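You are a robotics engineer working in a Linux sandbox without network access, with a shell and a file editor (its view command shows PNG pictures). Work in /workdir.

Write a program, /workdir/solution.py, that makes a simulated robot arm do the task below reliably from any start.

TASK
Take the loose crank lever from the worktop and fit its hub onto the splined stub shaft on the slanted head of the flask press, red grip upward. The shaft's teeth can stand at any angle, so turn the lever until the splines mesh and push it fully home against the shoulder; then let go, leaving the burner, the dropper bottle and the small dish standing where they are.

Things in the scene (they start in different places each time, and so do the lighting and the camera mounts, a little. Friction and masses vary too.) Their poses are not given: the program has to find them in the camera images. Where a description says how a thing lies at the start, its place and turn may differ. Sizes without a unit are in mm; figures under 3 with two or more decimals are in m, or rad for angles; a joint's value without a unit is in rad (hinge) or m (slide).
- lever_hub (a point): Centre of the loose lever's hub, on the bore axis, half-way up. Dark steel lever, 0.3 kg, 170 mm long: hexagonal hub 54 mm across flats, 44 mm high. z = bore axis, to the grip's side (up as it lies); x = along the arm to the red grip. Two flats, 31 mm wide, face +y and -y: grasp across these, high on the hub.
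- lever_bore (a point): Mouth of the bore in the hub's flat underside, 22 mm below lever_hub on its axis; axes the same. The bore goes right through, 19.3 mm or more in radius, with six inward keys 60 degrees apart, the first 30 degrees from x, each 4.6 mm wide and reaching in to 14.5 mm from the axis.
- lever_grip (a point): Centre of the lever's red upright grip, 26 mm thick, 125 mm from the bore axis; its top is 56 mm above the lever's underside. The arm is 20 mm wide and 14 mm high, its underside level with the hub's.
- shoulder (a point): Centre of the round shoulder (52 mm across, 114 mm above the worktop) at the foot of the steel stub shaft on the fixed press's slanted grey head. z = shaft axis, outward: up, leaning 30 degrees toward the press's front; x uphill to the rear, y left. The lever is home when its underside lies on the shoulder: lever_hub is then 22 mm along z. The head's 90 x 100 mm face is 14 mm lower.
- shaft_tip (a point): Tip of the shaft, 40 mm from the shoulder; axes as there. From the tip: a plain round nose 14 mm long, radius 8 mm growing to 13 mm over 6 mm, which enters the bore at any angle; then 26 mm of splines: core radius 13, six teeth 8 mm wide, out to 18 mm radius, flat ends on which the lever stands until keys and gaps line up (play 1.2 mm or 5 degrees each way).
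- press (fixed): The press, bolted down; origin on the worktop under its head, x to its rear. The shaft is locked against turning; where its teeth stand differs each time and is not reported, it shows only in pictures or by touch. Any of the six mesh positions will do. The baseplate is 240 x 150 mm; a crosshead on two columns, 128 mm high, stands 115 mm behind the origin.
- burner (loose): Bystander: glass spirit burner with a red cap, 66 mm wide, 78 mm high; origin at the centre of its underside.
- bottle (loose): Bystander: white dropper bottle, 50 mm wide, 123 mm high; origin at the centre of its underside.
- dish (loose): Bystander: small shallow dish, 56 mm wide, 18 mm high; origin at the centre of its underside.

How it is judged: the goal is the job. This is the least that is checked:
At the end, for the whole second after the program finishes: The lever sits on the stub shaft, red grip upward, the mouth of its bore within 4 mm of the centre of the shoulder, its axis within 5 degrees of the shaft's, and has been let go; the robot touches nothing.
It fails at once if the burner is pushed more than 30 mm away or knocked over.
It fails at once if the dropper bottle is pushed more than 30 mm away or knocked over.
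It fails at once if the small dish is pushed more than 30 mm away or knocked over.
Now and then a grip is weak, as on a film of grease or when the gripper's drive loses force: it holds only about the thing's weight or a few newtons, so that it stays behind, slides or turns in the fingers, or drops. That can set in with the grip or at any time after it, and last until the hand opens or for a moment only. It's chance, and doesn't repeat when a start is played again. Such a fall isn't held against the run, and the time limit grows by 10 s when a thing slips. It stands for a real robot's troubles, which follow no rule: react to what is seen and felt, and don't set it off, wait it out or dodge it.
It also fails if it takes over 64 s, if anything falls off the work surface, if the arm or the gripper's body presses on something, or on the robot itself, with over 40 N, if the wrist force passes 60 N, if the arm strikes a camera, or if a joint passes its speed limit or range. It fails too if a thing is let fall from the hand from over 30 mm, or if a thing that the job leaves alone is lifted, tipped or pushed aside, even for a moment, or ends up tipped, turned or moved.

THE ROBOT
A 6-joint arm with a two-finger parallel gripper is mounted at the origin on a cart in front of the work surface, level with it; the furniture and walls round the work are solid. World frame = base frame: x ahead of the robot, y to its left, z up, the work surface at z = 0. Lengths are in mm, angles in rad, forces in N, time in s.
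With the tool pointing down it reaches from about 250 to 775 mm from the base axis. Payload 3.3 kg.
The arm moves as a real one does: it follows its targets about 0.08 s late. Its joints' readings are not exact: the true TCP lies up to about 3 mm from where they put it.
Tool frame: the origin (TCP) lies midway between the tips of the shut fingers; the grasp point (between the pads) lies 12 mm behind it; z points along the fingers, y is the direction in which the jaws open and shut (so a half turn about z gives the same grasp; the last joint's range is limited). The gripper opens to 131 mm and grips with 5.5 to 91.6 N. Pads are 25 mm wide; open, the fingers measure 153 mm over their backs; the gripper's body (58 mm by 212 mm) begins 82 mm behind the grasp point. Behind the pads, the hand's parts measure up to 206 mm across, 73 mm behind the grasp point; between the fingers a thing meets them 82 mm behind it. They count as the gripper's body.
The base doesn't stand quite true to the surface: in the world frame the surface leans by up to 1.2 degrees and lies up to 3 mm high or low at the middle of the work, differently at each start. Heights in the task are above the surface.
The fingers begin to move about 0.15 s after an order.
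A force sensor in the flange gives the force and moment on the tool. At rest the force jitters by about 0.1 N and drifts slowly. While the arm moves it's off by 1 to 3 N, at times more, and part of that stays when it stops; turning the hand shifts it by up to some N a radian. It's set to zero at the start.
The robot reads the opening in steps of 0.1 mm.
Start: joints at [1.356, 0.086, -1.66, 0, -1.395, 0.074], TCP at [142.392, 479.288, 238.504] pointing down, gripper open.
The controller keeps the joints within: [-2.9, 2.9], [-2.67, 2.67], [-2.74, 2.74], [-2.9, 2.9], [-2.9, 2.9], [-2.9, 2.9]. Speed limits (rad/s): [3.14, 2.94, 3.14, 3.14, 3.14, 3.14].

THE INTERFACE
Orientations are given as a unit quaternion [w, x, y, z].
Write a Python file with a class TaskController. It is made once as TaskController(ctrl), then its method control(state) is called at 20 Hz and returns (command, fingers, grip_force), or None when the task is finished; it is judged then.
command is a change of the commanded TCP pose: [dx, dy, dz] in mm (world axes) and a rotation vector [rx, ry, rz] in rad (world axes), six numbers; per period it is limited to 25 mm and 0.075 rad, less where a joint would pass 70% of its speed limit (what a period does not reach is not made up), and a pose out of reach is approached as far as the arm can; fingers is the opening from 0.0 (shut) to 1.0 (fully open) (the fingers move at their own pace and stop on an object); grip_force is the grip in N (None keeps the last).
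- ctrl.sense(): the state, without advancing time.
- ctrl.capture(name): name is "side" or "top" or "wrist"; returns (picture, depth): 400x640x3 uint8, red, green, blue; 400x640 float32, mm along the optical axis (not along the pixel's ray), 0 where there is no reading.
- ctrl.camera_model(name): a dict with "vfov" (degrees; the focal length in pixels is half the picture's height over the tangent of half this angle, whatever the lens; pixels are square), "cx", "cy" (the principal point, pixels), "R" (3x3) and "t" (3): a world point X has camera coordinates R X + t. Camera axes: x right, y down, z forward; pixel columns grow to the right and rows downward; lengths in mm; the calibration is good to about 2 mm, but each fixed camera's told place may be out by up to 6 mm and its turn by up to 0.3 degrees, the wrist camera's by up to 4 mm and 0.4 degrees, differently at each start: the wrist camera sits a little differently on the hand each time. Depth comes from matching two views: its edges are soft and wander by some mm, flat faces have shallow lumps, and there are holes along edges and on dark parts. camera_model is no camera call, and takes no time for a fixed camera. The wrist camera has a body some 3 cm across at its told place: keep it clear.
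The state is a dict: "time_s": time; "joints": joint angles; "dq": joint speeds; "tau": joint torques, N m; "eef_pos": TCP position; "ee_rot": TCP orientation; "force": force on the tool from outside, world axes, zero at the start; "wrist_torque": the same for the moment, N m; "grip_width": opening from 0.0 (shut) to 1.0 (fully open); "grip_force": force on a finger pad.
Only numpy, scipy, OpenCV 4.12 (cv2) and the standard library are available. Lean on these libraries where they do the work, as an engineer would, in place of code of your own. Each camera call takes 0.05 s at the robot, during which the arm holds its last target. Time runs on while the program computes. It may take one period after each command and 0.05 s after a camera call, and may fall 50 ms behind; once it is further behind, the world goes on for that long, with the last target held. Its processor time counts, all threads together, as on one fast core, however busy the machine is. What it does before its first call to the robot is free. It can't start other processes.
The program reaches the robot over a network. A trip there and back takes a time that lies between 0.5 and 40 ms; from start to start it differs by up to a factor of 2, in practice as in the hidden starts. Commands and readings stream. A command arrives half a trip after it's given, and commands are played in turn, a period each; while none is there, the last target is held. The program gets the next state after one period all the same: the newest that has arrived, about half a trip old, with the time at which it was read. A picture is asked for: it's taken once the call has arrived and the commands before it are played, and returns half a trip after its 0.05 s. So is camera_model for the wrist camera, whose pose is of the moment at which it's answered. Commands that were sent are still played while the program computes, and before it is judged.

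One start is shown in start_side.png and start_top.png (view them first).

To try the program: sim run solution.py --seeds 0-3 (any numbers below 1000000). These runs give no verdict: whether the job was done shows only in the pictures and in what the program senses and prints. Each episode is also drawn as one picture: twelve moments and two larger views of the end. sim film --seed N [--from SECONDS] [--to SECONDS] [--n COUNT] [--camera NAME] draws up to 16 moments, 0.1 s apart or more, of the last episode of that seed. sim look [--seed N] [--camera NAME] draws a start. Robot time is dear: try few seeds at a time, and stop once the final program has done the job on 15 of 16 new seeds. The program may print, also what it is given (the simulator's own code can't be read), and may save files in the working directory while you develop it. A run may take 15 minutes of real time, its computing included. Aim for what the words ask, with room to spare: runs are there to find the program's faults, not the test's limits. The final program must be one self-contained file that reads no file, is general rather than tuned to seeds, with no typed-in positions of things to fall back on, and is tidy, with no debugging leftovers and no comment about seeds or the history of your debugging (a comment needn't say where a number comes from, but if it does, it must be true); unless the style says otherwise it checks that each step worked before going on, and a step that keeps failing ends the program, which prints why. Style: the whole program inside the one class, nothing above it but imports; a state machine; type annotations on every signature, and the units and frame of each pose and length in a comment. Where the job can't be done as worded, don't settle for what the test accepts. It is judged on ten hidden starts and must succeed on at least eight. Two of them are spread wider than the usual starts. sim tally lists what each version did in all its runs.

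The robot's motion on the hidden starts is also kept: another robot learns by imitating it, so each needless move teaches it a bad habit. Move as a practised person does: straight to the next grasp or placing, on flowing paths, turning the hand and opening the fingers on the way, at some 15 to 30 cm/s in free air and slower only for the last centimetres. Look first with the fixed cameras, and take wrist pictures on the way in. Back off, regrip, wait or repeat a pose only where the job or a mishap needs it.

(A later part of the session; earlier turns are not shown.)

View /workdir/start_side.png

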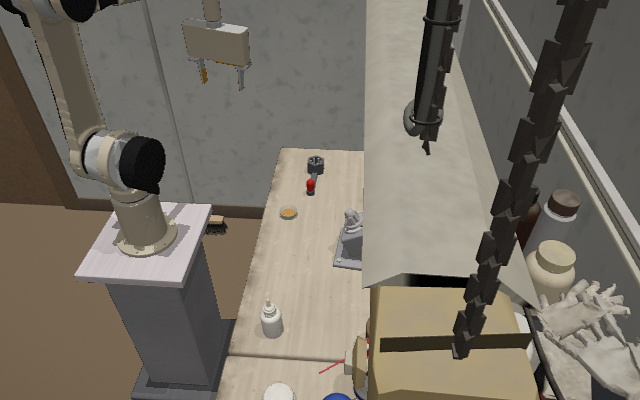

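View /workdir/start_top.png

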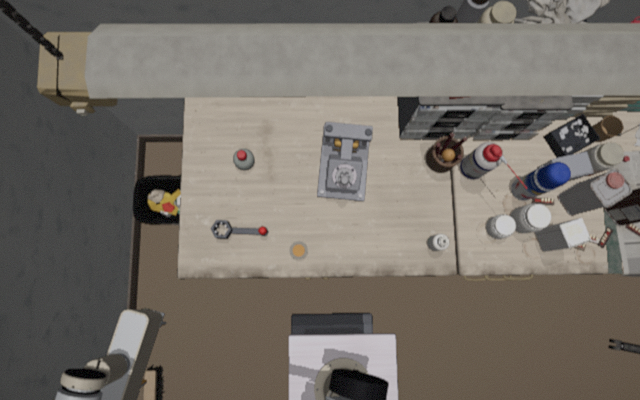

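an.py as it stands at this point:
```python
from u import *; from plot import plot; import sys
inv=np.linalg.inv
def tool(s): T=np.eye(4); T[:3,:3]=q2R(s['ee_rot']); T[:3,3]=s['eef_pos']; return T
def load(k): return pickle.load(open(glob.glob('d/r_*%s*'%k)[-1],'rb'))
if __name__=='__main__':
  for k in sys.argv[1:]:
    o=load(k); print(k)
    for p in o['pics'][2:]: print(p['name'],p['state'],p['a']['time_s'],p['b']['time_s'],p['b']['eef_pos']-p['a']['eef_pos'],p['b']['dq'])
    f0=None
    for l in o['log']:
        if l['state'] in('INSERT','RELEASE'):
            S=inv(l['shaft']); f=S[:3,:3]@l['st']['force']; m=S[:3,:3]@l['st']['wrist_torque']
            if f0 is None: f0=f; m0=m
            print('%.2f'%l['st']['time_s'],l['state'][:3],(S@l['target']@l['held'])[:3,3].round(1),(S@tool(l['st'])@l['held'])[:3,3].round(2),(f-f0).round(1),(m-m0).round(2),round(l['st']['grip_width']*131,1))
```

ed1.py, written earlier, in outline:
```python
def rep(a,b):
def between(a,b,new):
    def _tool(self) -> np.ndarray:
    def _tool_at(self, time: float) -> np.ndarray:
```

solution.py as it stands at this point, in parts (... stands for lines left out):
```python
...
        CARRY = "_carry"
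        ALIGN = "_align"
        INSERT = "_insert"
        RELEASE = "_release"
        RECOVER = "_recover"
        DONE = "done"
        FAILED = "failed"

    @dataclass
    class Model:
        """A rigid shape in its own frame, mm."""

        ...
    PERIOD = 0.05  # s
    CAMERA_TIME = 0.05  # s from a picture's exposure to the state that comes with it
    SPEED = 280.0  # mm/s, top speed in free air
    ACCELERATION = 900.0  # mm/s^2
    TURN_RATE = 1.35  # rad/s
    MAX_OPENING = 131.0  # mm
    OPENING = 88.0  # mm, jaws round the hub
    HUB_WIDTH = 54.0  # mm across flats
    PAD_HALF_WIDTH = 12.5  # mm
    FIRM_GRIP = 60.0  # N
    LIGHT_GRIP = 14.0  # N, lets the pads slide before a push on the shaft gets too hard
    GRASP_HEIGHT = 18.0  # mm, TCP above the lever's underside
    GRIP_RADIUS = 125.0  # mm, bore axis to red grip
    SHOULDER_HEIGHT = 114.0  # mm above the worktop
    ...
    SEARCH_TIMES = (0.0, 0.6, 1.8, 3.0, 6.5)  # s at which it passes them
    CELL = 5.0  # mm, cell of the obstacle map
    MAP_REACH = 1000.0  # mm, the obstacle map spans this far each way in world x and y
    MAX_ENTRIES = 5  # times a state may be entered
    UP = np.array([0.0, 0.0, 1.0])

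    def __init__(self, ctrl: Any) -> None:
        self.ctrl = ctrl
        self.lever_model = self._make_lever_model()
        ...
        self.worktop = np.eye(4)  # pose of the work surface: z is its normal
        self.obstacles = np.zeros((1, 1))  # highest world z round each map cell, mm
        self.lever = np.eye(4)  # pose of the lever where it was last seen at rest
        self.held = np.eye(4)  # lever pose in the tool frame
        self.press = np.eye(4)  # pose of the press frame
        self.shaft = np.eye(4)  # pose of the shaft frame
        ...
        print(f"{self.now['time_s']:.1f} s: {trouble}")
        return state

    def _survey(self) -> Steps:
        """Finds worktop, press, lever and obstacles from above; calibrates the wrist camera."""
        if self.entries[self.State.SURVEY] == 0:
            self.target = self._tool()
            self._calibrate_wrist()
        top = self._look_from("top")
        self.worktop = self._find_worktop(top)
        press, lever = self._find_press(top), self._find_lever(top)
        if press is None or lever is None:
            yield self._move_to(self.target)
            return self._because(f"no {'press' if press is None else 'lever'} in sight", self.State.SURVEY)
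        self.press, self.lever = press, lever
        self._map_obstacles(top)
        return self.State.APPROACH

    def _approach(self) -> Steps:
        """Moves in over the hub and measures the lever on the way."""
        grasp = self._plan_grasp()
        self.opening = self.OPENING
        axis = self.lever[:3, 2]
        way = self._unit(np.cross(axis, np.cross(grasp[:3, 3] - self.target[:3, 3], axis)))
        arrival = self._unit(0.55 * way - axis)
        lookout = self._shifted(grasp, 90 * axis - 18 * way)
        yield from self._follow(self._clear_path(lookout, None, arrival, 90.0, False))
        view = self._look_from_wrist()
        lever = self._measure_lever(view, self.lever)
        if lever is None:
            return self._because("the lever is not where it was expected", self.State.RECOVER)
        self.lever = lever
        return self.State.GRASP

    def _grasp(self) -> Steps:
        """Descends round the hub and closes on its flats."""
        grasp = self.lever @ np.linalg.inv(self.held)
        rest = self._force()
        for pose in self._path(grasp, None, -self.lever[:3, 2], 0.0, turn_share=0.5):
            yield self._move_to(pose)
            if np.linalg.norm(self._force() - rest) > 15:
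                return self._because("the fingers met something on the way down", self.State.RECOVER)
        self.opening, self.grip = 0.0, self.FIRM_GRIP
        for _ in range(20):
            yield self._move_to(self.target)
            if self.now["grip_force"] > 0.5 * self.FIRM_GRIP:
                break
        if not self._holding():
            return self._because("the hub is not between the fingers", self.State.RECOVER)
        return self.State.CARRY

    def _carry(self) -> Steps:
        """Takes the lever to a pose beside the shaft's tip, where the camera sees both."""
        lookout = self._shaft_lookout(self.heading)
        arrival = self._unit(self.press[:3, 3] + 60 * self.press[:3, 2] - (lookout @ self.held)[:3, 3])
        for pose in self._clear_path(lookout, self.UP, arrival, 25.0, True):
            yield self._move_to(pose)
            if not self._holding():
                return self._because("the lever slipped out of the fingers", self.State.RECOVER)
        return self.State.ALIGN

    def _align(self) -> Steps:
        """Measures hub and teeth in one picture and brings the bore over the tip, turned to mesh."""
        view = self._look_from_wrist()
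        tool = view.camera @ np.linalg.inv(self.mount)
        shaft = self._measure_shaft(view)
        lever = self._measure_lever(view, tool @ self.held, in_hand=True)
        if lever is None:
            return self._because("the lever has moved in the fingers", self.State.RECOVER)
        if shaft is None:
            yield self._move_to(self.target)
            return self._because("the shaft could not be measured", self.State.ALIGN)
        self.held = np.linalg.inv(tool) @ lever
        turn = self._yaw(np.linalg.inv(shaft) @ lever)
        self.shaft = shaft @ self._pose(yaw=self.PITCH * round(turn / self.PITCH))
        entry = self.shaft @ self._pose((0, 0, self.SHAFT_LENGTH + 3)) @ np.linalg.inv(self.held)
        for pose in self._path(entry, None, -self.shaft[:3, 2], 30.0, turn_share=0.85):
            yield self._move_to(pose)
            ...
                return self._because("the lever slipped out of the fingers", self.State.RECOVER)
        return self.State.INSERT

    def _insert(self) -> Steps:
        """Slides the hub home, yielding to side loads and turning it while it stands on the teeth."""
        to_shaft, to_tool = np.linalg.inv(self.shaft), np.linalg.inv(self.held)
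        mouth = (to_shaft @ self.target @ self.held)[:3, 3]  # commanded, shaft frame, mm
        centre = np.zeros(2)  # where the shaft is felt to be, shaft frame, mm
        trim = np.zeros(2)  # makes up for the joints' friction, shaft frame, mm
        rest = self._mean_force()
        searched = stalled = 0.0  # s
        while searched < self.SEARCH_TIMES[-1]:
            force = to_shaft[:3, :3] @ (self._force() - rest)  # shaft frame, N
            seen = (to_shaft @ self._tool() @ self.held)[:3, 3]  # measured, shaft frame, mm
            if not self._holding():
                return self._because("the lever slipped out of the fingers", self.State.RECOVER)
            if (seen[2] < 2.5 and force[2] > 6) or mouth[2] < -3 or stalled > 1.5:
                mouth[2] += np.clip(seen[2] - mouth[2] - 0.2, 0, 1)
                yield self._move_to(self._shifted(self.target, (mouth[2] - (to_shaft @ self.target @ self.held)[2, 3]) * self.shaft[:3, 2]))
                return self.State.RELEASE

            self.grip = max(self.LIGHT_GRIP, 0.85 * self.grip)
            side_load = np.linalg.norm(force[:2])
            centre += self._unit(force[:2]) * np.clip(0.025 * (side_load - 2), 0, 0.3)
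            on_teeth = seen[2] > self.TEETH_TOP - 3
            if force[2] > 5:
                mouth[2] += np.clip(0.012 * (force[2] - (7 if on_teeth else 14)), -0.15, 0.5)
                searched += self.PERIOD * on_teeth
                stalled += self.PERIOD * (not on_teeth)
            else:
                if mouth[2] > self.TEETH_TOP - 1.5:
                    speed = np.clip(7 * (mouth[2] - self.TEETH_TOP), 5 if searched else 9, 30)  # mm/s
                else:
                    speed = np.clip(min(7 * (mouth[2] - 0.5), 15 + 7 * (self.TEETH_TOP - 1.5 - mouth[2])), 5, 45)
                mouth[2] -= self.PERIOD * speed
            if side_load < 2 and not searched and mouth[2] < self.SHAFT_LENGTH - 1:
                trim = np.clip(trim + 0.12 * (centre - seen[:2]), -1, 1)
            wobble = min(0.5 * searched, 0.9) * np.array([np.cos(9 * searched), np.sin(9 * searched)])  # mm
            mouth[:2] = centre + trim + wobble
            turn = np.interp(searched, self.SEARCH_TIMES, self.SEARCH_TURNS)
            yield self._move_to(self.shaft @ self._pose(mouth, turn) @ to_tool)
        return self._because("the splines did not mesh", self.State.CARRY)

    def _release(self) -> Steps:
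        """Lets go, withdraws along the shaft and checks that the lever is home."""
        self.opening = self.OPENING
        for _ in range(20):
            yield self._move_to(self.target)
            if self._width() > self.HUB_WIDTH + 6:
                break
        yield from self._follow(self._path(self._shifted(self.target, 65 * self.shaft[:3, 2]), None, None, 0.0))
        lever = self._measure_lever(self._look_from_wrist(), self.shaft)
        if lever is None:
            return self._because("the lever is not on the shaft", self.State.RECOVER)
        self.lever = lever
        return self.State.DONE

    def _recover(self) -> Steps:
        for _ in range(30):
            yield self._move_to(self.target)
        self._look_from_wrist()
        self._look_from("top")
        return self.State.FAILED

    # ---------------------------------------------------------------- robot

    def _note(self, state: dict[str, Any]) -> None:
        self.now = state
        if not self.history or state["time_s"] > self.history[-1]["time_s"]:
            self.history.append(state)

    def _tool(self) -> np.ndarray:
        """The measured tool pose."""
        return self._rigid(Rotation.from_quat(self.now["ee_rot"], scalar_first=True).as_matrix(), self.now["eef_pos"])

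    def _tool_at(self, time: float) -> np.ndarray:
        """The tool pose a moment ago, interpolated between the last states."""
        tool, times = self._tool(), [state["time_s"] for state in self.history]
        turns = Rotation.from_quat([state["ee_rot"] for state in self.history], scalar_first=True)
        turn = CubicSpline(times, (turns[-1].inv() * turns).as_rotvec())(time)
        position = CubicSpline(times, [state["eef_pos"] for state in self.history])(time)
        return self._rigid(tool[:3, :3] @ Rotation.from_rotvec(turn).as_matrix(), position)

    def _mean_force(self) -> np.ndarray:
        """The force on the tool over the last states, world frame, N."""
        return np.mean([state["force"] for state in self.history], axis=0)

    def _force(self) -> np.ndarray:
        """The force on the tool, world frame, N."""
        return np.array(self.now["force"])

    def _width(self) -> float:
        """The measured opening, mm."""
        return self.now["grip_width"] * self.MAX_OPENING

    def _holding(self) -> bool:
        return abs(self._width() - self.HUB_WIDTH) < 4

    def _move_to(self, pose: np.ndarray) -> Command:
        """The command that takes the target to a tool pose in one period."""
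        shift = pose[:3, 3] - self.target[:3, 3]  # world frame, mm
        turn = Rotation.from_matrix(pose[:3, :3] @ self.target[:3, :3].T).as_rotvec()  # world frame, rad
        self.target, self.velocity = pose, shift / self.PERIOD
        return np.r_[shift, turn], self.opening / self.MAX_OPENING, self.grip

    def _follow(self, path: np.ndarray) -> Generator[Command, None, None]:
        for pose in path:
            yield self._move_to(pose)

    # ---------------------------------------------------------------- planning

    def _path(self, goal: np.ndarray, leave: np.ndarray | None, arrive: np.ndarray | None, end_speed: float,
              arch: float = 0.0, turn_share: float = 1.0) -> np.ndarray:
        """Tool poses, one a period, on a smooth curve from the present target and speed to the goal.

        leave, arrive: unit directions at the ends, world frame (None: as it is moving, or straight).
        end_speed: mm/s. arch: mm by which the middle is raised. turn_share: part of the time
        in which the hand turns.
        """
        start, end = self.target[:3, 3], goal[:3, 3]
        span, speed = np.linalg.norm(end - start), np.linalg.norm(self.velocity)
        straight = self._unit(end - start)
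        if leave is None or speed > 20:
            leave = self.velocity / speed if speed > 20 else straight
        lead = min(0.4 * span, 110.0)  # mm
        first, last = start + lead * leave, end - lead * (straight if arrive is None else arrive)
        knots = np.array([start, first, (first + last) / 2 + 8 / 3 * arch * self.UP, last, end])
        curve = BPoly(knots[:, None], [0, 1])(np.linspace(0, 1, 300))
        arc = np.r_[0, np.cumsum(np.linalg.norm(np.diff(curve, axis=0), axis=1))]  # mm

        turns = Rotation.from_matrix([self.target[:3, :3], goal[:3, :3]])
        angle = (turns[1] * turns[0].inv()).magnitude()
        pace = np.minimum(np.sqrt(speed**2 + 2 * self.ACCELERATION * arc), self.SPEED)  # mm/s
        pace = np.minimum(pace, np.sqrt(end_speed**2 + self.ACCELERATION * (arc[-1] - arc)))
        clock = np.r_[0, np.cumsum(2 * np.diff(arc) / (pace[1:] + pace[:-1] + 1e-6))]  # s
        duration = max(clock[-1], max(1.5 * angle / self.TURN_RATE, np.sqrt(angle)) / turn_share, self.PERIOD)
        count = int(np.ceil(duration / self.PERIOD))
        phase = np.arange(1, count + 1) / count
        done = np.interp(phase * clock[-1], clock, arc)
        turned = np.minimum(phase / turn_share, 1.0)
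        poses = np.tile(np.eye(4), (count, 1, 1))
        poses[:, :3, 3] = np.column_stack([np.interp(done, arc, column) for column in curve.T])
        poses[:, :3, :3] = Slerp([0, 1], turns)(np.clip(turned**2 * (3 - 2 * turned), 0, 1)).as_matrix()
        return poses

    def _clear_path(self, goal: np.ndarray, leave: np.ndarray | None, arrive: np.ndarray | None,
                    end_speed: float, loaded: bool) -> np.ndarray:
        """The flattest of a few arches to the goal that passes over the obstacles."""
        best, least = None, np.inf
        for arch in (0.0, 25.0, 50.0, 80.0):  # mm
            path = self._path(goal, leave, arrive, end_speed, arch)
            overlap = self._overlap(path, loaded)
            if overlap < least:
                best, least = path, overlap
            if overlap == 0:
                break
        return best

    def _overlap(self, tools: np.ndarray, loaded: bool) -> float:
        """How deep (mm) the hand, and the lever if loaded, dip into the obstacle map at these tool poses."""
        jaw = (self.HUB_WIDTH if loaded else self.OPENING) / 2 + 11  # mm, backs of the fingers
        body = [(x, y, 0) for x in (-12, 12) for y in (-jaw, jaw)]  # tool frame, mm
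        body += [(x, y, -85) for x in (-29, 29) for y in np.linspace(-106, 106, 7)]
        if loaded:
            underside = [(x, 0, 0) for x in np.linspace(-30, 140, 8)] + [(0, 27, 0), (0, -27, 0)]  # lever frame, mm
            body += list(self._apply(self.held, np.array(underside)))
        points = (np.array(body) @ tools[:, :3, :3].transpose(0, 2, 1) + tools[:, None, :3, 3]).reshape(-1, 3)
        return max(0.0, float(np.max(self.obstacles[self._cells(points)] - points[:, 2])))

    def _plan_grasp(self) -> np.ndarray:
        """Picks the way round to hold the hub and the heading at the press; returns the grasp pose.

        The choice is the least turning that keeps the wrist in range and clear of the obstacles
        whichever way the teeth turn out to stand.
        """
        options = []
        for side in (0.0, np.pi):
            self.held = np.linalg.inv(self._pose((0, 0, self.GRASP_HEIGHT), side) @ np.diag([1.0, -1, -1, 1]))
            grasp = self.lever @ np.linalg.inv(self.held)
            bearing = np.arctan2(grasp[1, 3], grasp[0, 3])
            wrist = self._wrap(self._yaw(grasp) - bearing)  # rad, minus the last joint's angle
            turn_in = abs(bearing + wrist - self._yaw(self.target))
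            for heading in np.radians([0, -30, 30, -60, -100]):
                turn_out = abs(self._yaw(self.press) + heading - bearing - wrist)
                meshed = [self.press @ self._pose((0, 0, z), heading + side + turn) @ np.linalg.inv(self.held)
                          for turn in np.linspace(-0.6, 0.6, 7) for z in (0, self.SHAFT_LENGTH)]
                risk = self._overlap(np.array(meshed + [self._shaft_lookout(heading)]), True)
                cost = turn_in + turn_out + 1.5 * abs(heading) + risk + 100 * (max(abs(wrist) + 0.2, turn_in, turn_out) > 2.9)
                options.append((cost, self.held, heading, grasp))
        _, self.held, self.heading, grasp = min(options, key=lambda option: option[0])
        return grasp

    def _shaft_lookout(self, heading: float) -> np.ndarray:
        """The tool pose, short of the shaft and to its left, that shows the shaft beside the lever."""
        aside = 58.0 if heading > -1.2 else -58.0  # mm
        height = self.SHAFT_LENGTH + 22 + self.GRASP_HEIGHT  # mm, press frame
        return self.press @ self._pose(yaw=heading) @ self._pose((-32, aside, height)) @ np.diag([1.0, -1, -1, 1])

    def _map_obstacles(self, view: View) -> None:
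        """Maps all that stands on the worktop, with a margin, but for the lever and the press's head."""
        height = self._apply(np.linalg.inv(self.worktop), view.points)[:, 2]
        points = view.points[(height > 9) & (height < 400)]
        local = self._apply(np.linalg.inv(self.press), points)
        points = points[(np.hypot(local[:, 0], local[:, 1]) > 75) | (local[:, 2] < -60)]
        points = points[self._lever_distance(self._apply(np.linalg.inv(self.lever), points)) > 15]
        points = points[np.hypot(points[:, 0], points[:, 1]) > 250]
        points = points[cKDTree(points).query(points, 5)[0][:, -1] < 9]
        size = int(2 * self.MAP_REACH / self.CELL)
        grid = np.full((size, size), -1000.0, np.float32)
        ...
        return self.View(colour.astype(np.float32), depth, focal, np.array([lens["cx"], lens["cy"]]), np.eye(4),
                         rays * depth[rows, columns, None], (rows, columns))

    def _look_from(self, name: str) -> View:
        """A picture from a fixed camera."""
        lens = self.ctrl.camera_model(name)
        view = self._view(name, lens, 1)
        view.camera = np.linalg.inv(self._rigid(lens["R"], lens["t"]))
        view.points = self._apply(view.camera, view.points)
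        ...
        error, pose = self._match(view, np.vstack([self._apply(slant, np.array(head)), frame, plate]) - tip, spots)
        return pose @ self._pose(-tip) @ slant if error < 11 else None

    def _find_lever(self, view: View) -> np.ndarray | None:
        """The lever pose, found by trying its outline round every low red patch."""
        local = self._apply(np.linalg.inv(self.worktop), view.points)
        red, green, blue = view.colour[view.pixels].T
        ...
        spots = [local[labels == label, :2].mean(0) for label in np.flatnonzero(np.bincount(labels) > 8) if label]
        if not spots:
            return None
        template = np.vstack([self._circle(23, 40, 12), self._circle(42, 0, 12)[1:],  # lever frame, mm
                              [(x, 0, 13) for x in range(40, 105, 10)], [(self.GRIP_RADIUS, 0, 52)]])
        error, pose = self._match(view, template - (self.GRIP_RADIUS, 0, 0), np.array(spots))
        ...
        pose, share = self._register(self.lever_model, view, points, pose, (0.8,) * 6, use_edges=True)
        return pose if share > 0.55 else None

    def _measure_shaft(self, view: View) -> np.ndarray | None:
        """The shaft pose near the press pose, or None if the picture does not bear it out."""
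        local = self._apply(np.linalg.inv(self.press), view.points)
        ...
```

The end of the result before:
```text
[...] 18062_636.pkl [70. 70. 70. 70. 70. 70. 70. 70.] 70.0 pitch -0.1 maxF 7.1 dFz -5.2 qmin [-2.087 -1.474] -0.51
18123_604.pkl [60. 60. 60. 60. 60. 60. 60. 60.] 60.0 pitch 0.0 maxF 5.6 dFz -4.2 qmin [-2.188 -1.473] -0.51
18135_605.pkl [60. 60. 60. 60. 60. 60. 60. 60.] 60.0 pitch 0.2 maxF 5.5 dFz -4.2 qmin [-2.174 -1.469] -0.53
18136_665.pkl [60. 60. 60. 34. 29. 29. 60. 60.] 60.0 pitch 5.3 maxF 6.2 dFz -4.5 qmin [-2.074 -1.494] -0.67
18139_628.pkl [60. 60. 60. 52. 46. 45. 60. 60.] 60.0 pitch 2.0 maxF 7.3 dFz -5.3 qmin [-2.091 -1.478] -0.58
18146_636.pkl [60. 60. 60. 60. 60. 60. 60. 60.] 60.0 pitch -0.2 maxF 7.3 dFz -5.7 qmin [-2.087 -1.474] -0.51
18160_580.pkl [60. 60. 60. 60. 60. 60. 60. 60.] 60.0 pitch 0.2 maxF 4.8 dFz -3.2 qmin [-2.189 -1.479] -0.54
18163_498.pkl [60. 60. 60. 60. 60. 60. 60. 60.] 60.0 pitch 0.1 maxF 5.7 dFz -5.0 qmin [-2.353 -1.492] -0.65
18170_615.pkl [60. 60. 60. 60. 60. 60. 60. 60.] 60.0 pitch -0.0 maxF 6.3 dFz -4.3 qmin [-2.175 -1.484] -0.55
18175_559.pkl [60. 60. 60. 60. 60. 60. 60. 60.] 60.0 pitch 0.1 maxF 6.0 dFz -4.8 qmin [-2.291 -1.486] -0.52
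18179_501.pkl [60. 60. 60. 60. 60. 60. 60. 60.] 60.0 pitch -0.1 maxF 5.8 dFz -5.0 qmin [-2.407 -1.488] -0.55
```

```bash
cd /workdir; python3 -c "
from an import *
from scipy.signal import savgol_filter as sg
A=[];B=[];I=[]
for f in sorted(glob.glob('d/r_*')):
    o=pickle.load(open(f,'rb')); L=o['log']; i0=[i for i,l in enumerate(L) if l['state']=='CARRY'][0]; i1=[i for i,l in enumerate(L) if l['state']=='CARRY'][-1]
    P=np.array([l['st']['eef_pos'] for l in L]); R=np.array([q2R(l['st']['ee_rot']) for l in L]); M=np.einsum('nji,nj->ni',R,np.array([l['st']['wrist_torque'] for l in L]))
    C=np.array([l['target'][:3,3]-150*l['target'][:3,2] for l in L]); a=np.gradient(np.gradient(C,axis=0),axis=0)*400/1000
    side=np.sign(L[i0]['held'][0,0]); m0=M[i0-7:i0-3,1].mean(); gx=R[:,2,0]
    for i in range(i0+4,i1):
        A.append([gx[i],side]+[R[i,:,0]@a[i-k] for k in (1,2,3,4)]); B.append(M[i,1]-m0); I.append((len(A) and hash(f)%1000,i-i0))
A=np.array(A);B=np.array(B);I=np.array(I); x=np.linalg.lstsq(A,B)[0]; r=B-A@x; print(x,r.std())
for lo,hi in((4,10),(10,16),(16,24),(24,40)):
    m=[r[(I[:,0]==k)&(I[:,1]>=lo)&(I[:,1]<hi)].mean() for k in set(I[:,0])]; print(lo,np.nanstd(m),np.nanmax(np.abs(m)))
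"
```

```text
[-2.024 -0.043 -0.056  0.045 -0.16  -0.066] 0.047075458176392145
4 0.029935992641343154 0.06758534260642447
10 0.025407307007930934 0.059873475227735624
16 0.02800093634975998 0.05038194936840236
24 0.04557087478373301 0.08499974107621075
<string>:14: RuntimeWarning: Mean of empty slice.
numpy/_core/_methods.py:144: RuntimeWarning: invalid value encountered in scalar divide
  ret = ret.dtype.type(ret / rcount)
```

```bash
cd /workdir; cat > ed2.py <<'E'
import ed1
from ed1 import rep,between
rep('''        RELEASE = "_release"
        RECOVER = "_recover"
''','''        RELEASE = "_release"
        VERIFY = "_verify"
        CHECK_GRIP = "_check_grip"
        SET_DOWN = "_set_down"
        RECOVER = "_recover"
        STAND_UP = "_stand_up"
''')
rep("OPENING = 88.0","OPENING = 82.0")
rep("    GRASP_HEIGHT =","    LOOSE_GRIP = 5.5  # N, lets the lever pivot between the pads\n    GRASP_HEIGHT =")
rep("    UP = np.array([0.0, 0.0, 1.0])\n","    UP = np.array([0.0, 0.0, 1.0])\n    FLIP = np.diag([1.0, -1.0, -1.0, 1.0])  # half a turn about x: makes a z-up frame a tool frame\n")
rep("MAX_ENTRIES = 5","MAX_ENTRIES = 6")
rep("        self.held = np.eye(4)","        self.spot = np.eye(4)  # pose of the lever at the start: free room on the worktop\n        self.park = np.eye(4)  # tool pose at the start: out of the top camera's way\n        self.held = np.eye(4)")
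between("    def _survey(","    def _insert(",'''    def _survey(self) -> Steps:
        """Finds worktop, press, lever and obstacles from above; calibrates the wrist camera."""
        if not self.wrist_lens:
            self.target = self.park = self._tool()
            self._calibrate_wrist()
        top = self._look_from_top()
        self.worktop = self._find_worktop(top)
        press, lever = self._find_press(top), self._find_lever(top, upright_only=True)
        if press is None or lever is None:
            yield self._move_to(self.target)
            return self._because(f"no {'press' if press is None else 'lever'} in sight", self.State.SURVEY)
        self.press = self.shaft = press
        self.lever = self.spot = lever
        self._map_obstacles(top)
        return self.State.APPROACH

    def _approach(self) -> Steps:
        """Moves in over the hub and measures the lever on the way."""
        grasp = self._plan_grasp()
        self.opening = self.OPENING
        axis = self.lever[:3, 2]
        across = np.cross(axis, np.cross(grasp[:3, 3] - self.target[:3, 3], axis))  # way to go, square to the axis
        way = across / max(np.linalg.norm(across), 150.0)
        lookout = self._shifted(grasp, 95 * axis - 20 * way)
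        yield from self._unwind(lookout)
        yield from self._follow(self._clear_path(lookout, None, self._unit(0.55 * way - axis), self.NEAR_SPEED, False))
        lever = self._measure_lever(self._look_from_wrist(), self.lever)
        if lever is None:
            return self._because("the lever is not where it was expected", self.State.RECOVER)
        self.lever = lever
        return self.State.GRASP

    def _grasp(self) -> Steps:
        """Descends round the hub and closes on its flats."""
        if not (yield from self._take(self.lever @ np.linalg.inv(self.held))) or not self._holding():
            return self._because("the hub could not be grasped", self.State.RECOVER)
        return self.State.CARRY

    def _carry(self) -> Steps:
        """Takes the lever to a pose beside the shaft's tip, where the camera sees both."""
        self.grip = self.FIRM_GRIP
        leave = self.UP
        if self._on_shaft(self.target @ self.held):
            leave = self.shaft[:3, 2]
            yield from self._follow(self._path(self._shifted(self.target, 30 * leave), None, None, 60.0, 60.0))
        lookout = self._shaft_lookout(self.heading)
        lookout = self._shifted(lookout, 12 * self.entries[self.State.ALIGN] * self.press[:3, 2])  # retries look from further out
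        arrival = self._unit(self.press[:3, 3] + 62 * self.press[:3, 2] - (lookout @ self.held)[:3, 3])
        rest = self._mean_force()
        for pose in self._clear_path(lookout, leave, arrival, 60.0, True):
            yield self._move_to(pose)
            if not self._holding() or self._grip_sags() or np.linalg.norm(self._force() - rest) > 18:
                return self._because("felt the lever slip or knock", self.State.CHECK_GRIP)
        return self.State.ALIGN

    def _align(self) -> Steps:
        """Measures hub and teeth in one picture and brings the bore over the tip, turned to mesh."""
        view = self._look_from_wrist()
        if not (self._measure_held(view) and self._held_well()):
            return self._because("the lever has moved in the fingers", self.State.CHECK_GRIP)
        shaft = self._measure_shaft(view)
        if shaft is None:
            return self._because("the shaft could not be measured", self.State.CARRY)
        turn = self._yaw(np.linalg.inv(shaft) @ self.target @ self.held)
        self.shaft = shaft @ self._pose(yaw=self.PITCH * round(turn / self.PITCH))
        entry = self.shaft @ self._pose((0, 0, self.SHAFT_LENGTH + 4)) @ np.linalg.inv(self.held)
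        for pose in self._path(entry, None, -self.shaft[:3, 2], 30.0, self.NEAR_SPEED, turn_share=0.85):
            yield self._move_to(pose)
            if not self._holding() or self._grip_sags():
                return self._because("felt the lever slip", self.State.CHECK_GRIP)
        return self.State.INSERT

''')
between("    def _insert(","    # ---------------------------------------------------------------- robot",'''    def _insert(self) -> Steps:
        """Slides the hub home, yielding to side loads and turning it while it stands on the teeth."""
        to_shaft, to_tool = np.linalg.inv(self.shaft), np.linalg.inv(self.held)
        mouth = (to_shaft @ self.target @ self.held)[:3, 3]  # commanded, shaft frame, mm
        centre = np.zeros(2)  # where the shaft is felt to be, shaft frame, mm
        trim = np.zeros(2)  # makes up for the joints' friction, shaft frame, mm
        rest = self._mean_force()
        searched = stalled = 0.0  # s spent pressing on the teeth, and lower down
        for _ in range(int(15 / self.PERIOD)):
            force = to_shaft[:3, :3] @ (self._force() - rest)  # shaft frame, N
            seen = (to_shaft @ self._tool() @ self.held)[:3, 3]  # measured, shaft frame, mm
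            if not self._holding():
                return self._because("the lever slipped on the shaft", self.State.RELEASE)
            if (seen[2] < 2.5 and force[2] > 6) or mouth[2] < -2.5 or stalled > (0.2 if seen[2] < 8 else 1.5):
                yield self._move_to(self._shifted(self.target, np.clip(seen[2] - mouth[2] - 0.2, 0, 1) * self.shaft[:3, 2]))
                return self.State.RELEASE
            if searched > self.SEARCH_TIMES[-1]:
                break

            # A sudden drop in grip force would let the lever sink in the fingers.
            self.grip = max(self.LIGHT_GRIP, 0.85 * self.grip)
            if force[2] > 5:
                on_teeth = seen[2] > self.TEETH_TOP - 3
                mouth[2] += np.clip(0.012 * (force[2] - (7 if on_teeth else 14)), -0.15, 0.5)
                searched += self.PERIOD * on_teeth
                stalled += self.PERIOD * (not on_teeth)
            else:
                mouth[2] -= self.PERIOD * self._feed(mouth[2], searched > 0)
            side_load = np.linalg.norm(force[:2])
            centre += self._unit(force[:2]) * np.clip(0.025 * (side_load - 2), 0, 0.3)
            if side_load < 2 and not searched and mouth[2] < self.SHAFT_LENGTH - 1:
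                trim = np.clip(trim + 0.12 * (centre - seen[:2]), -1, 1)
            wobble = min(0.5 * searched, 0.9) * np.array([np.cos(9 * searched), np.sin(9 * searched)])  # mm
            mouth[:2] = centre + trim + wobble
            turn = np.interp(searched, self.SEARCH_TIMES, self.SEARCH_TURNS)
            yield self._move_to(self.shaft @ self._pose(mouth, turn) @ to_tool)
        return self._because("the splines did not mesh", self.State.CARRY)

    def _feed(self, height: float, searching: bool) -> float:
        """Speed (mm/s) down the shaft for the mouth at a height (mm): slow where it may land."""
        if height > self.TEETH_TOP - 1.5:
            return float(np.clip(7 * (height - self.TEETH_TOP), 5 if searching else 10, 30))
        return float(np.clip(min(7 * (height - 0.5), 15 + 7 * (self.TEETH_TOP - 1.5 - height)), 5, 45))

    def _release(self) -> Steps:
        """Lets go and withdraws along the fingers."""
        yield from self._let_go(self.OPENING)
        yield from self._withdraw(65.0)
        return self.State.VERIFY

    def _verify(self) -> State | Steps:
        """Checks that the lever is home; if it hangs higher on the shaft, it is taken again."""
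        yield self._move_to(self.target)
        view = self._look_from_wrist()
        turn = self._yaw(np.linalg.inv(self.shaft) @ self.target @ self.held)
        for height in (0.0, self.TEETH_TOP, self.TEETH_TOP / 2):
            lever = self._measure_lever(view, self.shaft @ self._pose((0, 0, height), turn))
            if lever is None or not self._on_shaft(lever):
                continue
            self.lever, seat = lever, np.linalg.inv(self.shaft) @ lever
            if abs(seat[2, 3]) < 2 and np.hypot(*seat[:2, 3]) < 4 and seat[2, 2] > np.cos(np.radians(4)):
                return self.State.DONE
            self.held = self._square_hold(0.0 if self.held[0, 0] > 0 else np.pi)
            return self._because("the lever is on the shaft but not home", self.State.GRASP)
        return self._because("the lever is not on the shaft", self.State.RECOVER)

    def _check_grip(self) -> Steps:
        """Stops after a slip to see whether the lever is still held well enough to go on."""
        for _ in range(8):
            yield self._move_to(self.target)
            if self._holding() and not self._grip_sags():
                break
        if self._width() < 8:
            near_shaft = np.linalg.norm((self.target @ self.held - self.press)[:3, 3]) < 90
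            return self._because("the lever has left the fingers", self.State.RELEASE if near_shaft else self.State.RECOVER)
        if self._measure_held(self._look_from_wrist()) and self._held_well() and not self._grip_sags():
            return self.State.CARRY
        return self._because("the grip is not good enough to go on", self.State.SET_DOWN)

    def _set_down(self) -> Steps:
        """Puts the lever back where it lay: its lowest point first, then pivoting flat between the pads."""
        upright = self.spot @ np.linalg.inv(self._square_hold(0.0 if self.held[1, 1] < 0 else np.pi))
        lean = np.linalg.inv(self.spot)[:3, :3] @ upright[:3, :3] @ self.held[:3, :3]  # of the lever, spot frame
        toe = self.lever_model.points[np.argmin(self.lever_model.points @ lean[2])] * (1, 0, 1)  # lever frame, mm
        pivot = self._apply(np.linalg.inv(self.held), np.array([0, 0, -12.0]))  # between the pads, lever frame, mm
        swing = Rotation.from_matrix(lean).as_rotvec()
        arc = []
        for part in np.linspace(1, 0, 2 + int(np.linalg.norm(swing) / 0.035)):
            place = toe * (1, 0, 0) + Rotation.from_rotvec(part * swing).apply(pivot - toe) + (1 - part) * toe * self.UP
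            arc.append(self._rigid(upright[:3, :3], self._apply(self.spot, place) + 12 * upright[:3, 2]))
        for pose in self._clear_path(self._shifted(arc[0], 8 * self.UP), self.UP, -self.UP, 25.0, True):
            yield self._move_to(pose)
            if self._width() < 8:
                return self._because("the lever has left the fingers", self.State.RECOVER)
        rest = self._mean_force()
        for pose in [*self._path(arc[0], None, None, 20.0, 20.0), *arc]:
            self.grip = max(self.LOOSE_GRIP, 0.7 * self.grip)
            yield self._move_to(pose)
            if np.linalg.norm(self._force() - rest) > 25:
                break
        self.lever = self.spot
        yield from self._let_go(self.OPENING)
        return self.State.RECOVER

    def _recover(self) -> Steps:
        """Rises with open fingers and finds the lever again, moving out of the way if it must."""
        self.opening = self.OPENING
        yield from self._withdraw(max(115 - self.target[2, 3], 15.0))
        view = self._look_from_wrist()
        lever = self._measure_lever(view, self.lever)
        if lever is None:
            lever = self._find_lever(view)
        if lever is None:
            lever = self._find_lever(self._look_from_top())
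        if lever is None:
            yield from self._unwind(self.park)
            yield from self._follow(self._clear_path(self.park, self.UP, None, 0.0, False))
            lever = self._find_lever(self._look_from_top())
        if lever is None:
            return self._because("the lever is not to be seen upright or on its side", self.State.RECOVER)
        self.lever = lever
        return self.State.APPROACH if lever[2, 2] > 0.7 else self._because("the lever is on its side", self.State.STAND_UP)

    def _stand_up(self) -> Steps:
        """Takes a lever that lies on its side across the hub's corners and rolls it onto its underside."""
        down = -np.sign(self.lever[2, 1])  # the lever's y points down (1) or up (-1)
        holds = [self._rigid(np.column_stack([side * self.UP, (side * down, 0, 0), (0, down, 0)]), (0, 10 * down, 32))
                 for side in (1, -1)]  # tool poses in the lever frame: camera toward the hub's top, or away
        hold = holds[0] if abs(self._wrist_turn(self.lever @ holds[0])) < 2.5 else holds[1]
        self.opening = self.OPENING + 10
        lookout = self.lever @ hold @ self._pose((0, 0, -100))
        yield from self._unwind(lookout)
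        yield from self._follow(self._clear_path(lookout, None, -self.UP, 0.0, False))
        lever = self._measure_lever(self._look_from_wrist(), self.lever)
        if lever is None or not (yield from self._take(lever @ hold)) or self._width() < self.HUB_WIDTH - 4:
            return self._because("the lever on its side could not be grasped", self.State.RECOVER)
        self.held = np.linalg.inv(hold)

        # The hand leans out toward its parking place, with the lever 30 degrees short of upright on the hub's edge.
        outward = np.arctan2(self.spot[1, 3], self.spot[0, 3]) + np.radians(115)
        self.lever = self.worktop @ self._pose((*self._apply(np.linalg.inv(self.worktop), self.spot[:3, 3])[:2], 0),
                                               outward + down * np.pi / 2)
        edge = np.array([0, down * self.HUB_WIDTH / 2, 0])  # lever frame, mm
        roll = self._rigid(Rotation.from_euler("x", -down * np.pi / 6).as_matrix(), edge) @ self._pose(-edge)
        place = self._shifted(self.lever @ roll @ hold, 3 * self.UP)
        midway = (self.target[:3, 3] + place[:3, 3]) / 2 + 130 * self.UP
        yield from self._withdraw(70.0)
        yield from self._follow(self._clear_path(self._facing_out(midway), self.UP, None, 0.0, True))
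        yield from self._follow(self._path(self._shifted(place, 30 * self.UP), None, -self.UP, 40.0, turn_share=0.8))
        self.grip = self.LIGHT_GRIP
        yield from self._follow(self._path(place, None, None, 0.0, 40.0))
        yield from self._let_go(self.MAX_OPENING)
        yield from self._withdraw(60.0)
        yield from self._follow(self._path(self._facing_out(self.lever[:3, 3] + 150 * self.UP), self.UP, None, 0.0))
        return self.State.RECOVER

    # ---------------------------------------------------------------- small moves

    def _take(self, grasp: np.ndarray) -> Generator[Command, None, bool]:
        """Descends along the fingers to a tool pose and closes them; False if blocked or empty."""
        rest = self._mean_force()
        for pose in self._path(grasp, None, grasp[:3, 2], 0.0, self.NEAR_SPEED, turn_share=0.6):
            yield self._move_to(pose)
            if np.linalg.norm(self._force() - rest) > 12:
                return False
        self.opening, self.grip = 0.0, self.FIRM_GRIP
        for _ in range(20):
            yield self._move_to(self.target)
            if self.now["grip_force"] > 0.9 * self.FIRM_GRIP:
                return True
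        return False

    def _let_go(self, opening: float) -> Generator[Command, None, None]:
        """Opens toward a width (mm) and stays until the pads have come free."""
        self.opening, free = opening, self._width() + 1
        for _ in range(20):
            yield self._move_to(self.target)
            if self._width() > min(free, opening - 1):
                break

    def _withdraw(self, distance: float) -> Generator[Command, None, None]:
        """Backs straight out along the fingers by a distance, mm."""
        self.velocity = np.zeros(3)
        yield from self._follow(self._path(self.target @ self._pose((0, 0, -distance)), None, None, 0.0, self.NEAR_SPEED))

    def _unwind(self, goal: np.ndarray) -> Generator[Command, None, None]:
        """Turns the wrist to mid-range first if the short way round to a tool pose would pass its end stop."""
        if abs(self._wrist_turn(goal) - self._wrist_turn(self.target)) > 2.4:
            yield from self._follow(self._path(self._facing_out(self._shifted(self.target, 30 * self.UP)[:3, 3]), None, None, 0.0))

''')
rep("def _verify(self) -> State | Steps","def _verify(self) -> Steps") if False else None
ed1.s=ed1.s.replace("-> State | Steps","-> Steps")
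rep("    ACCELERATION =","    NEAR_SPEED = 150.0  # mm/s, top speed close to things\n    ACCELERATION =")
rep('''    def _move_to(''','''    def _grip_sags(self) -> bool:
        return self.now["grip_force"] < 0.85 * self.grip

    def _held_well(self) -> bool:
        """Whether the hub, as last measured, sits nearly square and well between the pads."""
        x, _, z = self._apply(self.held, 22 * self.UP)  # hub centre, tool frame, mm
        return self._holding() and -self.held[2, 2] > np.cos(np.radians(15)) and abs(x) < 12 and z < 10

    def _on_shaft(self, lever: np.ndarray) -> bool:
        """Whether the shaft reaches into the bore of a lever at this pose."""
        x, y, z = self._apply(np.linalg.inv(self.shaft), lever[:3, 3])
        return np.hypot(x, y) < 8 and z < self.SHAFT_LENGTH

    def _move_to(''')
rep("            yield from self._follow(self._path(self._shifted(self.target, 30 * leave), None, None, 60.0, 60.0))",
"""            rise = self.SHAFT_LENGTH + 8 - (np.linalg.inv(self.shaft) @ self.target @ self.held)[2, 3]  # mm
            yield from self._follow(self._path(self._shifted(self.target, rise * leave), None, None, 50.0, 50.0))""")
rep("              arch: float = 0.0, turn_share","              top_speed: float = SPEED, arch: float = 0.0, turn_share")
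rep("        end_speed: mm/s. arch","        Speeds: mm/s. arch")
rep("* arc), self.SPEED)","* arc), top_speed)")
rep("end_speed, arch)","end_speed, arch=arch)")
rep("            underside = [(x, 0, 0) for x in np.linspace(-30, 140, 8)] + [(0, 27, 0), (0, -27, 0)]  # lever frame, mm\n            body += list(self._apply(self.held, np.array(underside)))",
"            outline = [(x, 0, 0) for x in np.linspace(-30, 140, 8)] + [(0, 27, 0), (0, -27, 0), (140, 0, 56)]  # lever frame, mm\n            body += list(self._apply(self.held, np.array(outline)))")
between("    def _plan_grasp(","    def _shaft_lookout",'''    def _plan_grasp(self) -> np.ndarray:
        """Picks the way round to hold the hub and the heading at the press; returns the grasp pose.

        The choice is the least turning that keeps the wrist in range and clear of the obstacles
        whichever way the teeth turn out to stand.
        """
        options = []
        for side in (0.0, np.pi):
            self.held = self._square_hold(side)
            grasp = self.lever @ np.linalg.inv(self.held)
            wrist = self._wrist_turn(grasp)
            yaw = np.arctan2(grasp[1, 3], grasp[0, 3]) + wrist  # rad, as the hand comes round to it
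            for heading in np.radians([0, -30, 30, -60, -100]):
                turn_in, turn_out = abs(yaw - self._yaw(self.target)), abs(self._yaw(self.press) + heading - yaw)
                meshed = [self.press @ self._pose((0, 0, z), heading + side + turn) @ np.linalg.inv(self.held)
                          for turn in np.linspace(-0.6, 0.6, 7) for z in (0, self.SHAFT_LENGTH)]
                risk = self._overlap(np.array(meshed + [self._shaft_lookout(heading)]), True)
                out_of_range = max(abs(wrist), turn_out) > 2.6
                options.append((turn_in + turn_out + 1.5 * abs(heading) + risk + 1000 * out_of_range, self.held, heading, grasp))
        _, self.held, self.heading, grasp = min(options, key=lambda option: option[0])
        return grasp

    def _square_hold(self, side: float) -> np.ndarray:
        """The lever pose in the tool frame for a grasp across the flats, the arm toward the camera (0) or away (pi)."""
        return np.linalg.inv(self._pose((0, 0, self.GRASP_HEIGHT), side) @ self.FLIP)

    def _wrist_turn(self, tool: np.ndarray) -> float:
        """How far (rad) the last joint is from mid-range at a tool pose that points about down."""
        return self._wrap(self._yaw(tool) - np.arctan2(tool[1, 3], tool[0, 3]))

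    def _facing_out(self, position: np.ndarray) -> np.ndarray:
        """The tool pose at a world position that points down with the last joint at mid-range."""
        return self._pose(position, np.arctan2(position[1], position[0])) @ self.FLIP

''')
rep("self._pose((-32, aside, height)) @ np.diag([1.0, -1, -1, 1])","self._pose((-32, aside, height)) @ self.FLIP")
rep("self.SHAFT_LENGTH + 22 +","self.SHAFT_LENGTH + 24 +")
rep("but for the lever and the press's head","but for the robot, the lever and the press's head")
rep("        points = points[np.hypot(points[:, 0], points[:, 1]) > 250]\n","""        hand = self._apply(np.linalg.inv(self.target), points)
        points = points[(np.hypot(points[:, 0], points[:, 1]) > 250) & ((np.hypot(hand[:, 0], hand[:, 1]) > 150) | (hand[:, 2] > 60))]
""")
rep('''    def _look_from(self, name: str) -> View:
        """A picture from a fixed camera."""
        lens = self.ctrl.camera_model(name)
        view = self._view(name, lens, 1)''','''    def _look_from_top(self) -> View:
        """A picture from the fixed camera above the bench."""
        lens = self.ctrl.camera_model("top")
        view = self._view("top", lens, 1)''')
rep('''    def _find_lever(self, view: View) -> np.ndarray | None:
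        """The lever pose, found by trying its outline round every low red patch."""''','''    def _find_lever(self, view: View, upright_only: bool = False) -> np.ndarray | None:
        """The lever pose, found by trying its outline, upright or on a side, round every low red patch."""''')
between("        template = np.vstack([self._circle(23","    def _measure_shaft",'''        # For each way of lying: the lever's pose in a frame on the worktop under the red patch,
        # and points on its upper side and on the worktop beside it in the lever frame, mm.
        rests = [(self._pose((-self.GRIP_RADIUS, 0, 0)),
                  np.vstack([self._circle(23, 40, 12), self._circle(42, 0, 12)[1:],
                             [(x, 0, 13) for x in range(40, 105, 10)], [(self.GRIP_RADIUS, 0, 52)]]))]
        for up in () if upright_only else (1, -1):
            roll = Rotation.from_euler("x", up * np.pi / 2).as_matrix()
            points = [(x, 26, z) for x in (-10, 0, 10) for z in (10, 22, 34)] + [(x, 6, 7) for x in range(45, 105, 10)]
            points += [(self.GRIP_RADIUS, 5, z) for z in (10, 25, 40)] + [(-45, -27, z) for z in (10, 34)]
            points += [(x, -27, z) for x in (55, 75, 95) for z in (-15, 35)] + [(0, -27, z) for z in (-15, 60)]
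            rests.append((self._rigid(roll, (-self.GRIP_RADIUS, 38 * up, 27)), np.array(points) * (1, up, 1)))
        matches = [(*self._match(view, self._apply(rest, points), np.array(spots)), rest) for rest, points in rests]
        error, pose, rest = min(matches, key=lambda match: match[0])
        return pose @ rest if error < 10 else None

    # ---------------------------------------------------------------- fine measurement

    def _measure_lever(self, view: View, guess: np.ndarray) -> np.ndarray | None:
        """The pose of the lever at rest near a guess, or None if the picture does not bear it out."""
        local = self._apply(np.linalg.inv(guess), view.points)
        near = np.flatnonzero(np.all(abs(local - (55, 0, 28)) < (105, 45, 46), axis=1))
        ground = self.shaft if self._on_shaft(guess) else self.worktop
        near = near[self._apply(np.linalg.inv(ground), view.points[near])[:, 2] > 10]
        near = near[self._lever_distance(local[near]) < 20]
        return self._fit_lever(view, view.points[near], guess, (8, 8, 6, 4, 3, 2, 2, 1.5))

    def _measure_held(self, view: View) -> bool:
        """Updates the lever's pose in the fingers, searching over slides and swings if it has moved."""
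        tool = view.camera @ np.linalg.inv(self.mount)
        _, y, z = self._apply(np.linalg.inv(tool), view.points).T
        between = view.points[(abs(y) < 23) & (z > -70) & (z < 170)]

        def fit(guess: np.ndarray) -> np.ndarray | None:
            near = self._lever_distance(self._apply(np.linalg.inv(guess), between)) < 10
            return self._fit_lever(view, between[near], guess, (3, 2, 2, 1.5))

        lever = fit(tool @ self.held)
        if lever is None:
            hub = tool @ self._square_hold(0.0 if self.held[1, 1] < 0 else np.pi) @ self._pose(22 * self.UP)
            guesses = np.array([hub @ self._rigid(swing, (x, 0, z)) @ self._pose(-22 * self.UP)
                                for swing in Rotation.from_euler("y", np.radians(np.arange(-18, 125, 6))[:, None]).as_matrix()
                                for x in range(-16, 17, 4) for z in range(-24, 9, 4)])
            samples = self.lever_model.points[::97] @ guesses[:, :3, :3].transpose(0, 2, 1) + guesses[:, None, :3, 3]
            excess = self._depth_excess(view, samples)
            lever = fit(guesses[np.argmax(np.sum(abs(excess) < 4, axis=1) - np.sum(excess > 4, axis=1))])
        if lever is not None:
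            self.held = np.linalg.inv(tool) @ lever
        return lever is not None

    def _fit_lever(self, view: View, points: np.ndarray, guess: np.ndarray, scales: tuple[float, ...]) -> np.ndarray | None:
        """Fits the lever to world points; None if many are left over or the camera sees through the fit."""
        if len(points) < 200:
            return None
        pose, _ = self._register(self.lever_model, view, points, guess, scales)
        pose, share = self._register(self.lever_model, view, points, pose, (0.8,) * 6, use_edges=True)
        excess = self._depth_excess(view, self._apply(pose, self.lever_model.points[::13]))
        return pose if share > 0.5 and np.sum(excess > 4) < 0.3 * np.sum(abs(excess) < 4) else None

''')
open('solution.py','w').write(ed1.s)
E
python3 ed2.py
cat > t4.py <<'E'
from an import *; import time
from solution import TaskController as TC
c=TC(None)
class C:
    def capture(s,n): return s.p['im'],s.p['d']
c.ctrl=C()
reg=c._register; log=[]
def r2(m,v,pts,pose,sc,use_edges=False):
    p,s=reg(m,v,pts,pose,sc,use_edges)
    if use_edges: e=c._depth_excess(v,c._apply(p,m.points[::13])); log.append((round(float(s),2),round(float(np.sum(e>4)/np.sum(abs(e)<4)),2)))
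    return p,s
c._register=r2
for f in sorted(glob.glob('d/r_*')):
    o=pickle.load(open(f,'rb')); c.worktop=o['worktop']; out=[]
    for p in o['pics'][2:]:
        if not p.get('fits') or (p['state']=='RELEASE' and p is not o['pics'][-1]): continue
        c.ctrl.p=p; c.mount=p['mount']; v=c._view('wrist',o['lens'],2); v.camera=p['fits'][0][2]; v.points=c._apply(v.camera,v.points); log.clear(); t=time.time()
        c.shaft=o['log'][-1]['shaft']
        if p['state']=='APPROACH': r=c._measure_lever(v,o['log'][1]['lever']) is not None
        elif p['state']=='ALIGN': c.held=o['log'][1]['held']; r=c._measure_held(v); h=c.FLIP@c.held; out.append((h[:3,3].round(1),Rot.from_matrix(h[:3,:3]).as_euler('ZYX',True)[1].round(1)))
        else: r=c._measure_lever(v,c.shaft) is not None
        out.append((p['state'][:2],r,list(log),round(time.time()-t,2)))
    print(f[4:],str(out).replace('np.float64','').replace('array',''))
E
OMP_NUM_THREADS=1 python3 t4.py
```

```text
17806_607.pkl [('AP', False, [(0.78, 0.42)], 0.03), (([ -2. ,  -0. , -12.7]), (0.1)), ('AL', True, [(0.85, 0.24)], 0.02), ('RE', False, [(0.73, 0.47)], 0.03)]
17808_562.pkl [('AP', False, [(0.68, 0.35)], 0.03), (([ -0.2,  -0. , -12.5]), (-0.1)), ('AL', True, [(0.89, 0.24)], 0.03), ('RE', False, [(0.72, 0.46)], 0.04)]
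17810_660.pkl [('AP', False, [(0.73, 0.36)], 0.04), (([  0.7,  -0.1, -12.9]), (0.0)), ('AL', True, [(0.87, 0.28)], 0.03), ('RE', False, [(0.72, 0.48)], 0.05)]
17813_446.pkl [('AP', False, [(0.74, 0.33)], 0.03), (([ -2.5,   0. , -13.7]), (3.3)), ('AL', True, [(0.85, 0.29)], 0.02), ('RE', False, [(0.68, 0.6)], 0.03)]
17933_524.pkl [('AP', False, [(0.74, 0.34)], 0.04), (([  0.,   0., -18.]), (0.0)), ('AL', False, [(0.86, 0.33), (0.86, 0.33)], 1.66), ('RE', False, [(0.74, 0.37)], 0.03)]
17934_507.pkl [('AP', False, [(0.78, 0.4)], 0.03), (([  0.1,   0.2, -18.1]), (-0.1)), ('AL', True, [(0.91, 0.16)], 0.02), ('RE', True, [(0.67, 0.27)], 0.03)]
17935_559.pkl [('AP', False, [(0.82, 0.32)], 0.03), (([  0.4,  -0. , -17. ]), (-0.1)), ('AL', True, [(0.92, 0.18)], 0.03), ('RE', True, [(0.68, 0.23)], 0.03)]
17938_470.pkl [('AP', True, [(0.78, 0.23)], 0.03), (([ -0.2,   0.3, -18.2]), (-0.1)), ('AL', True, [(0.9, 0.15)], 0.02), ('RE', True, [(0.68, 0.28)], 0.03)]
17957_534.pkl [('AP', False, [(0.77, 0.32)], 0.03), (([ -0. ,   0.3, -17.6]), (0.3)), ('AL', True, [(0.9, 0.16)], 0.02), ('RE', True, [(0.69, 0.21)], 0.03)]
17960_454.pkl [('AP', False, [(0.79, 0.43)], 0.03), (([ -0.1,   0. , -18.4]), (0.2)), ('AL', True, [(0.88, 0.26)], 0.02), ('RE', False, [(0.71, 0.4)], 0.03)]
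17965_483.pkl [('AP', True, [(0.83, 0.23)], 0.03), (([ -0.1,  -0. , -18.2]), (-0.2)), ('AL', True, [(0.92, 0.12)], 0.03), ('RE', True, [(0.69, 0.29)], 0.03)]
17971_621.pkl [('AP', False, [(0.77, 0.44)], 0.03), (([ -0.4,   0.2, -17. ]), (0.0)), ('AL', True, [(0.87, 0.27)], 0.02), ('RE', False, [(0.74, 0.47)], 0.03)]
18034_467.pkl [('AP', False, [(0.78, 0.38)], 0.03), (([  0.4,   0.1, -18. ]), (-0.1)), ('AL', True, [(0.9, 0.14)], 0.03), ('RE', True, [(0.69, 0.22)], 0.03)]
18038_473.pkl [('AP', False, [(0.79, 0.34)], 0.03), (([ -0.6,  -0. , -17.9]), (-0.4)), ('AL', True, [(0.91, 0.16)], 0.03), ('RE', True, [(0.69, 0.28)], 0.04)]
18041_622.pkl [('AP', False, [(0.78, 0.4)], 0.03), (([ -0.3,   0.2, -16.8]), (0.1)), ('AL', True, [(0.87, 0.27)], 0.03), ('RE', False, [(0.7, 0.49)], 0.03)]
18041_670.pkl [('AP', True, [(0.82, 0.23)], 0.04), (([ -0.4,   0.2, -18. ]), (-0.1)), ('AL', True, [(0.93, 0.15)], 0.02), ('RE', True, [(0.69, 0.23)], 0.03)]
18058_607.pkl [('AP', False, [(0.69, 0.4)], 0.05), (([  0.,   0., -18.]), (0.0)), ('AL', False, [(0.89, 0.33), (0.89, 0.33)], 1.62), ('RE', False, [(0.71, 0.41)], 0.05)]
18058_628.pkl [('AP', False, [(0.79, 0.38)], 0.04), (([ -0.3,   0.3, -16.5]), (0.1)), ('AL', True, [(0.9, 0.15)], 0.04), ('RE', True, [(0.7, 0.23)], 0.04)]
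18060_607.pkl [('AP', False, [(0.78, 0.38)], 0.05), (([  0.3,  -0.4, -17.9]), (0.2)), ('AL', True, [(0.84, 0.27)], 0.04), ('RE', False, [(0.72, 0.45)], 0.04)]
18062_636.pkl [('AP', False, [(0.76, 0.42)], 0.05), (([ -0.4,   0.1, -17.1]), (-0.2)), ('AL', True, [(0.9, 0.17)], 0.04), ('RE', True, [(0.68, 0.22)], 0.04)]
18123_604.pkl [('AP', False, [(0.71, 0.39)], 0.05), (([  0.,   0., -18.]), (0.0)), ('AL', False, [(0.87, 0.31), (0.87, 0.31)], 1.59), ('RE', False, [(0.72, 0.5)], 0.05)]
18135_605.pkl [('AP', False, [(0.79, 0.32)], 0.04), (([  0.4,  -0.2, -17.9]), (0.2)), ('AL', True, [(0.85, 0.26)], 0.04), ('RE', False, [(0.73, 0.43)], 0.04)]
18136_665.pkl [('AP', True, [(0.82, 0.27)], 0.04), (([  0.8,   0.2, -25.8]), (-0.1)), ('AL', True, [(0.92, 0.2)], 0.04), ('RE', False, [(0.72, 0.32)], 0.04)]
18139_628.pkl [('AP', False, [(0.79, 0.51)], 0.04), (([  0.8,   0.4, -17.9]), (2.0)), ('AL', True, [(0.93, 0.14)], 0.04), ('RE', True, [(0.69, 0.27)], 0.04)]
18146_636.pkl [('AP', False, [(0.79, 0.35)], 0.05), (([ -0.6,   0.2, -17. ]), (-0.4)), ('AL', True, [(0.91, 0.18)], 0.04), ('RE', True, [(0.69, 0.23)], 0.04)]
18160_580.pkl [('AP', False, [(0.69, 0.38)], 0.04), (([ -0.7,   0.1, -17.4]), (0.2)), ('AL', True, [(0.92, 0.16)], 0.04), ('RE', True, [(0.69, 0.24)], 0.04)]
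18163_498.pkl [('AP', True, [(0.82, 0.24)], 0.03), (([ -0. ,   0.2, -18. ]), (0.2)), ('AL', True, [(0.91, 0.11)], 0.02), ('RE', True, [(0.7, 0.26)], 0.03)]
18170_615.pkl [('AP', False, [(0.77, 0.31)], 0.03), (([ -0.4,   0.2, -18.2]), (0.0)), ('AL', True, [(0.91, 0.15)], 0.02), ('RE', True, [(0.66, 0.26)], 0.03)]
18175_559.pkl [('AP', False, [(0.78, 0.35)], 0.04), (([  0.7,   0.1, -18.7]), (0.2)), ('AL', True, [(0.92, 0.19)], 0.03), ('RE', True, [(0.66, 0.23)], 0.03)]
18179_501.pkl [('AP', False, [(0.78, 0.36)], 0.05), (([ -0.1,   0.1, -17.4]), (-0.2)), ('AL', True, [(0.89, 0.18)], 0.04), ('RE', True, [(0.7, 0.22)], 0.04)]
```

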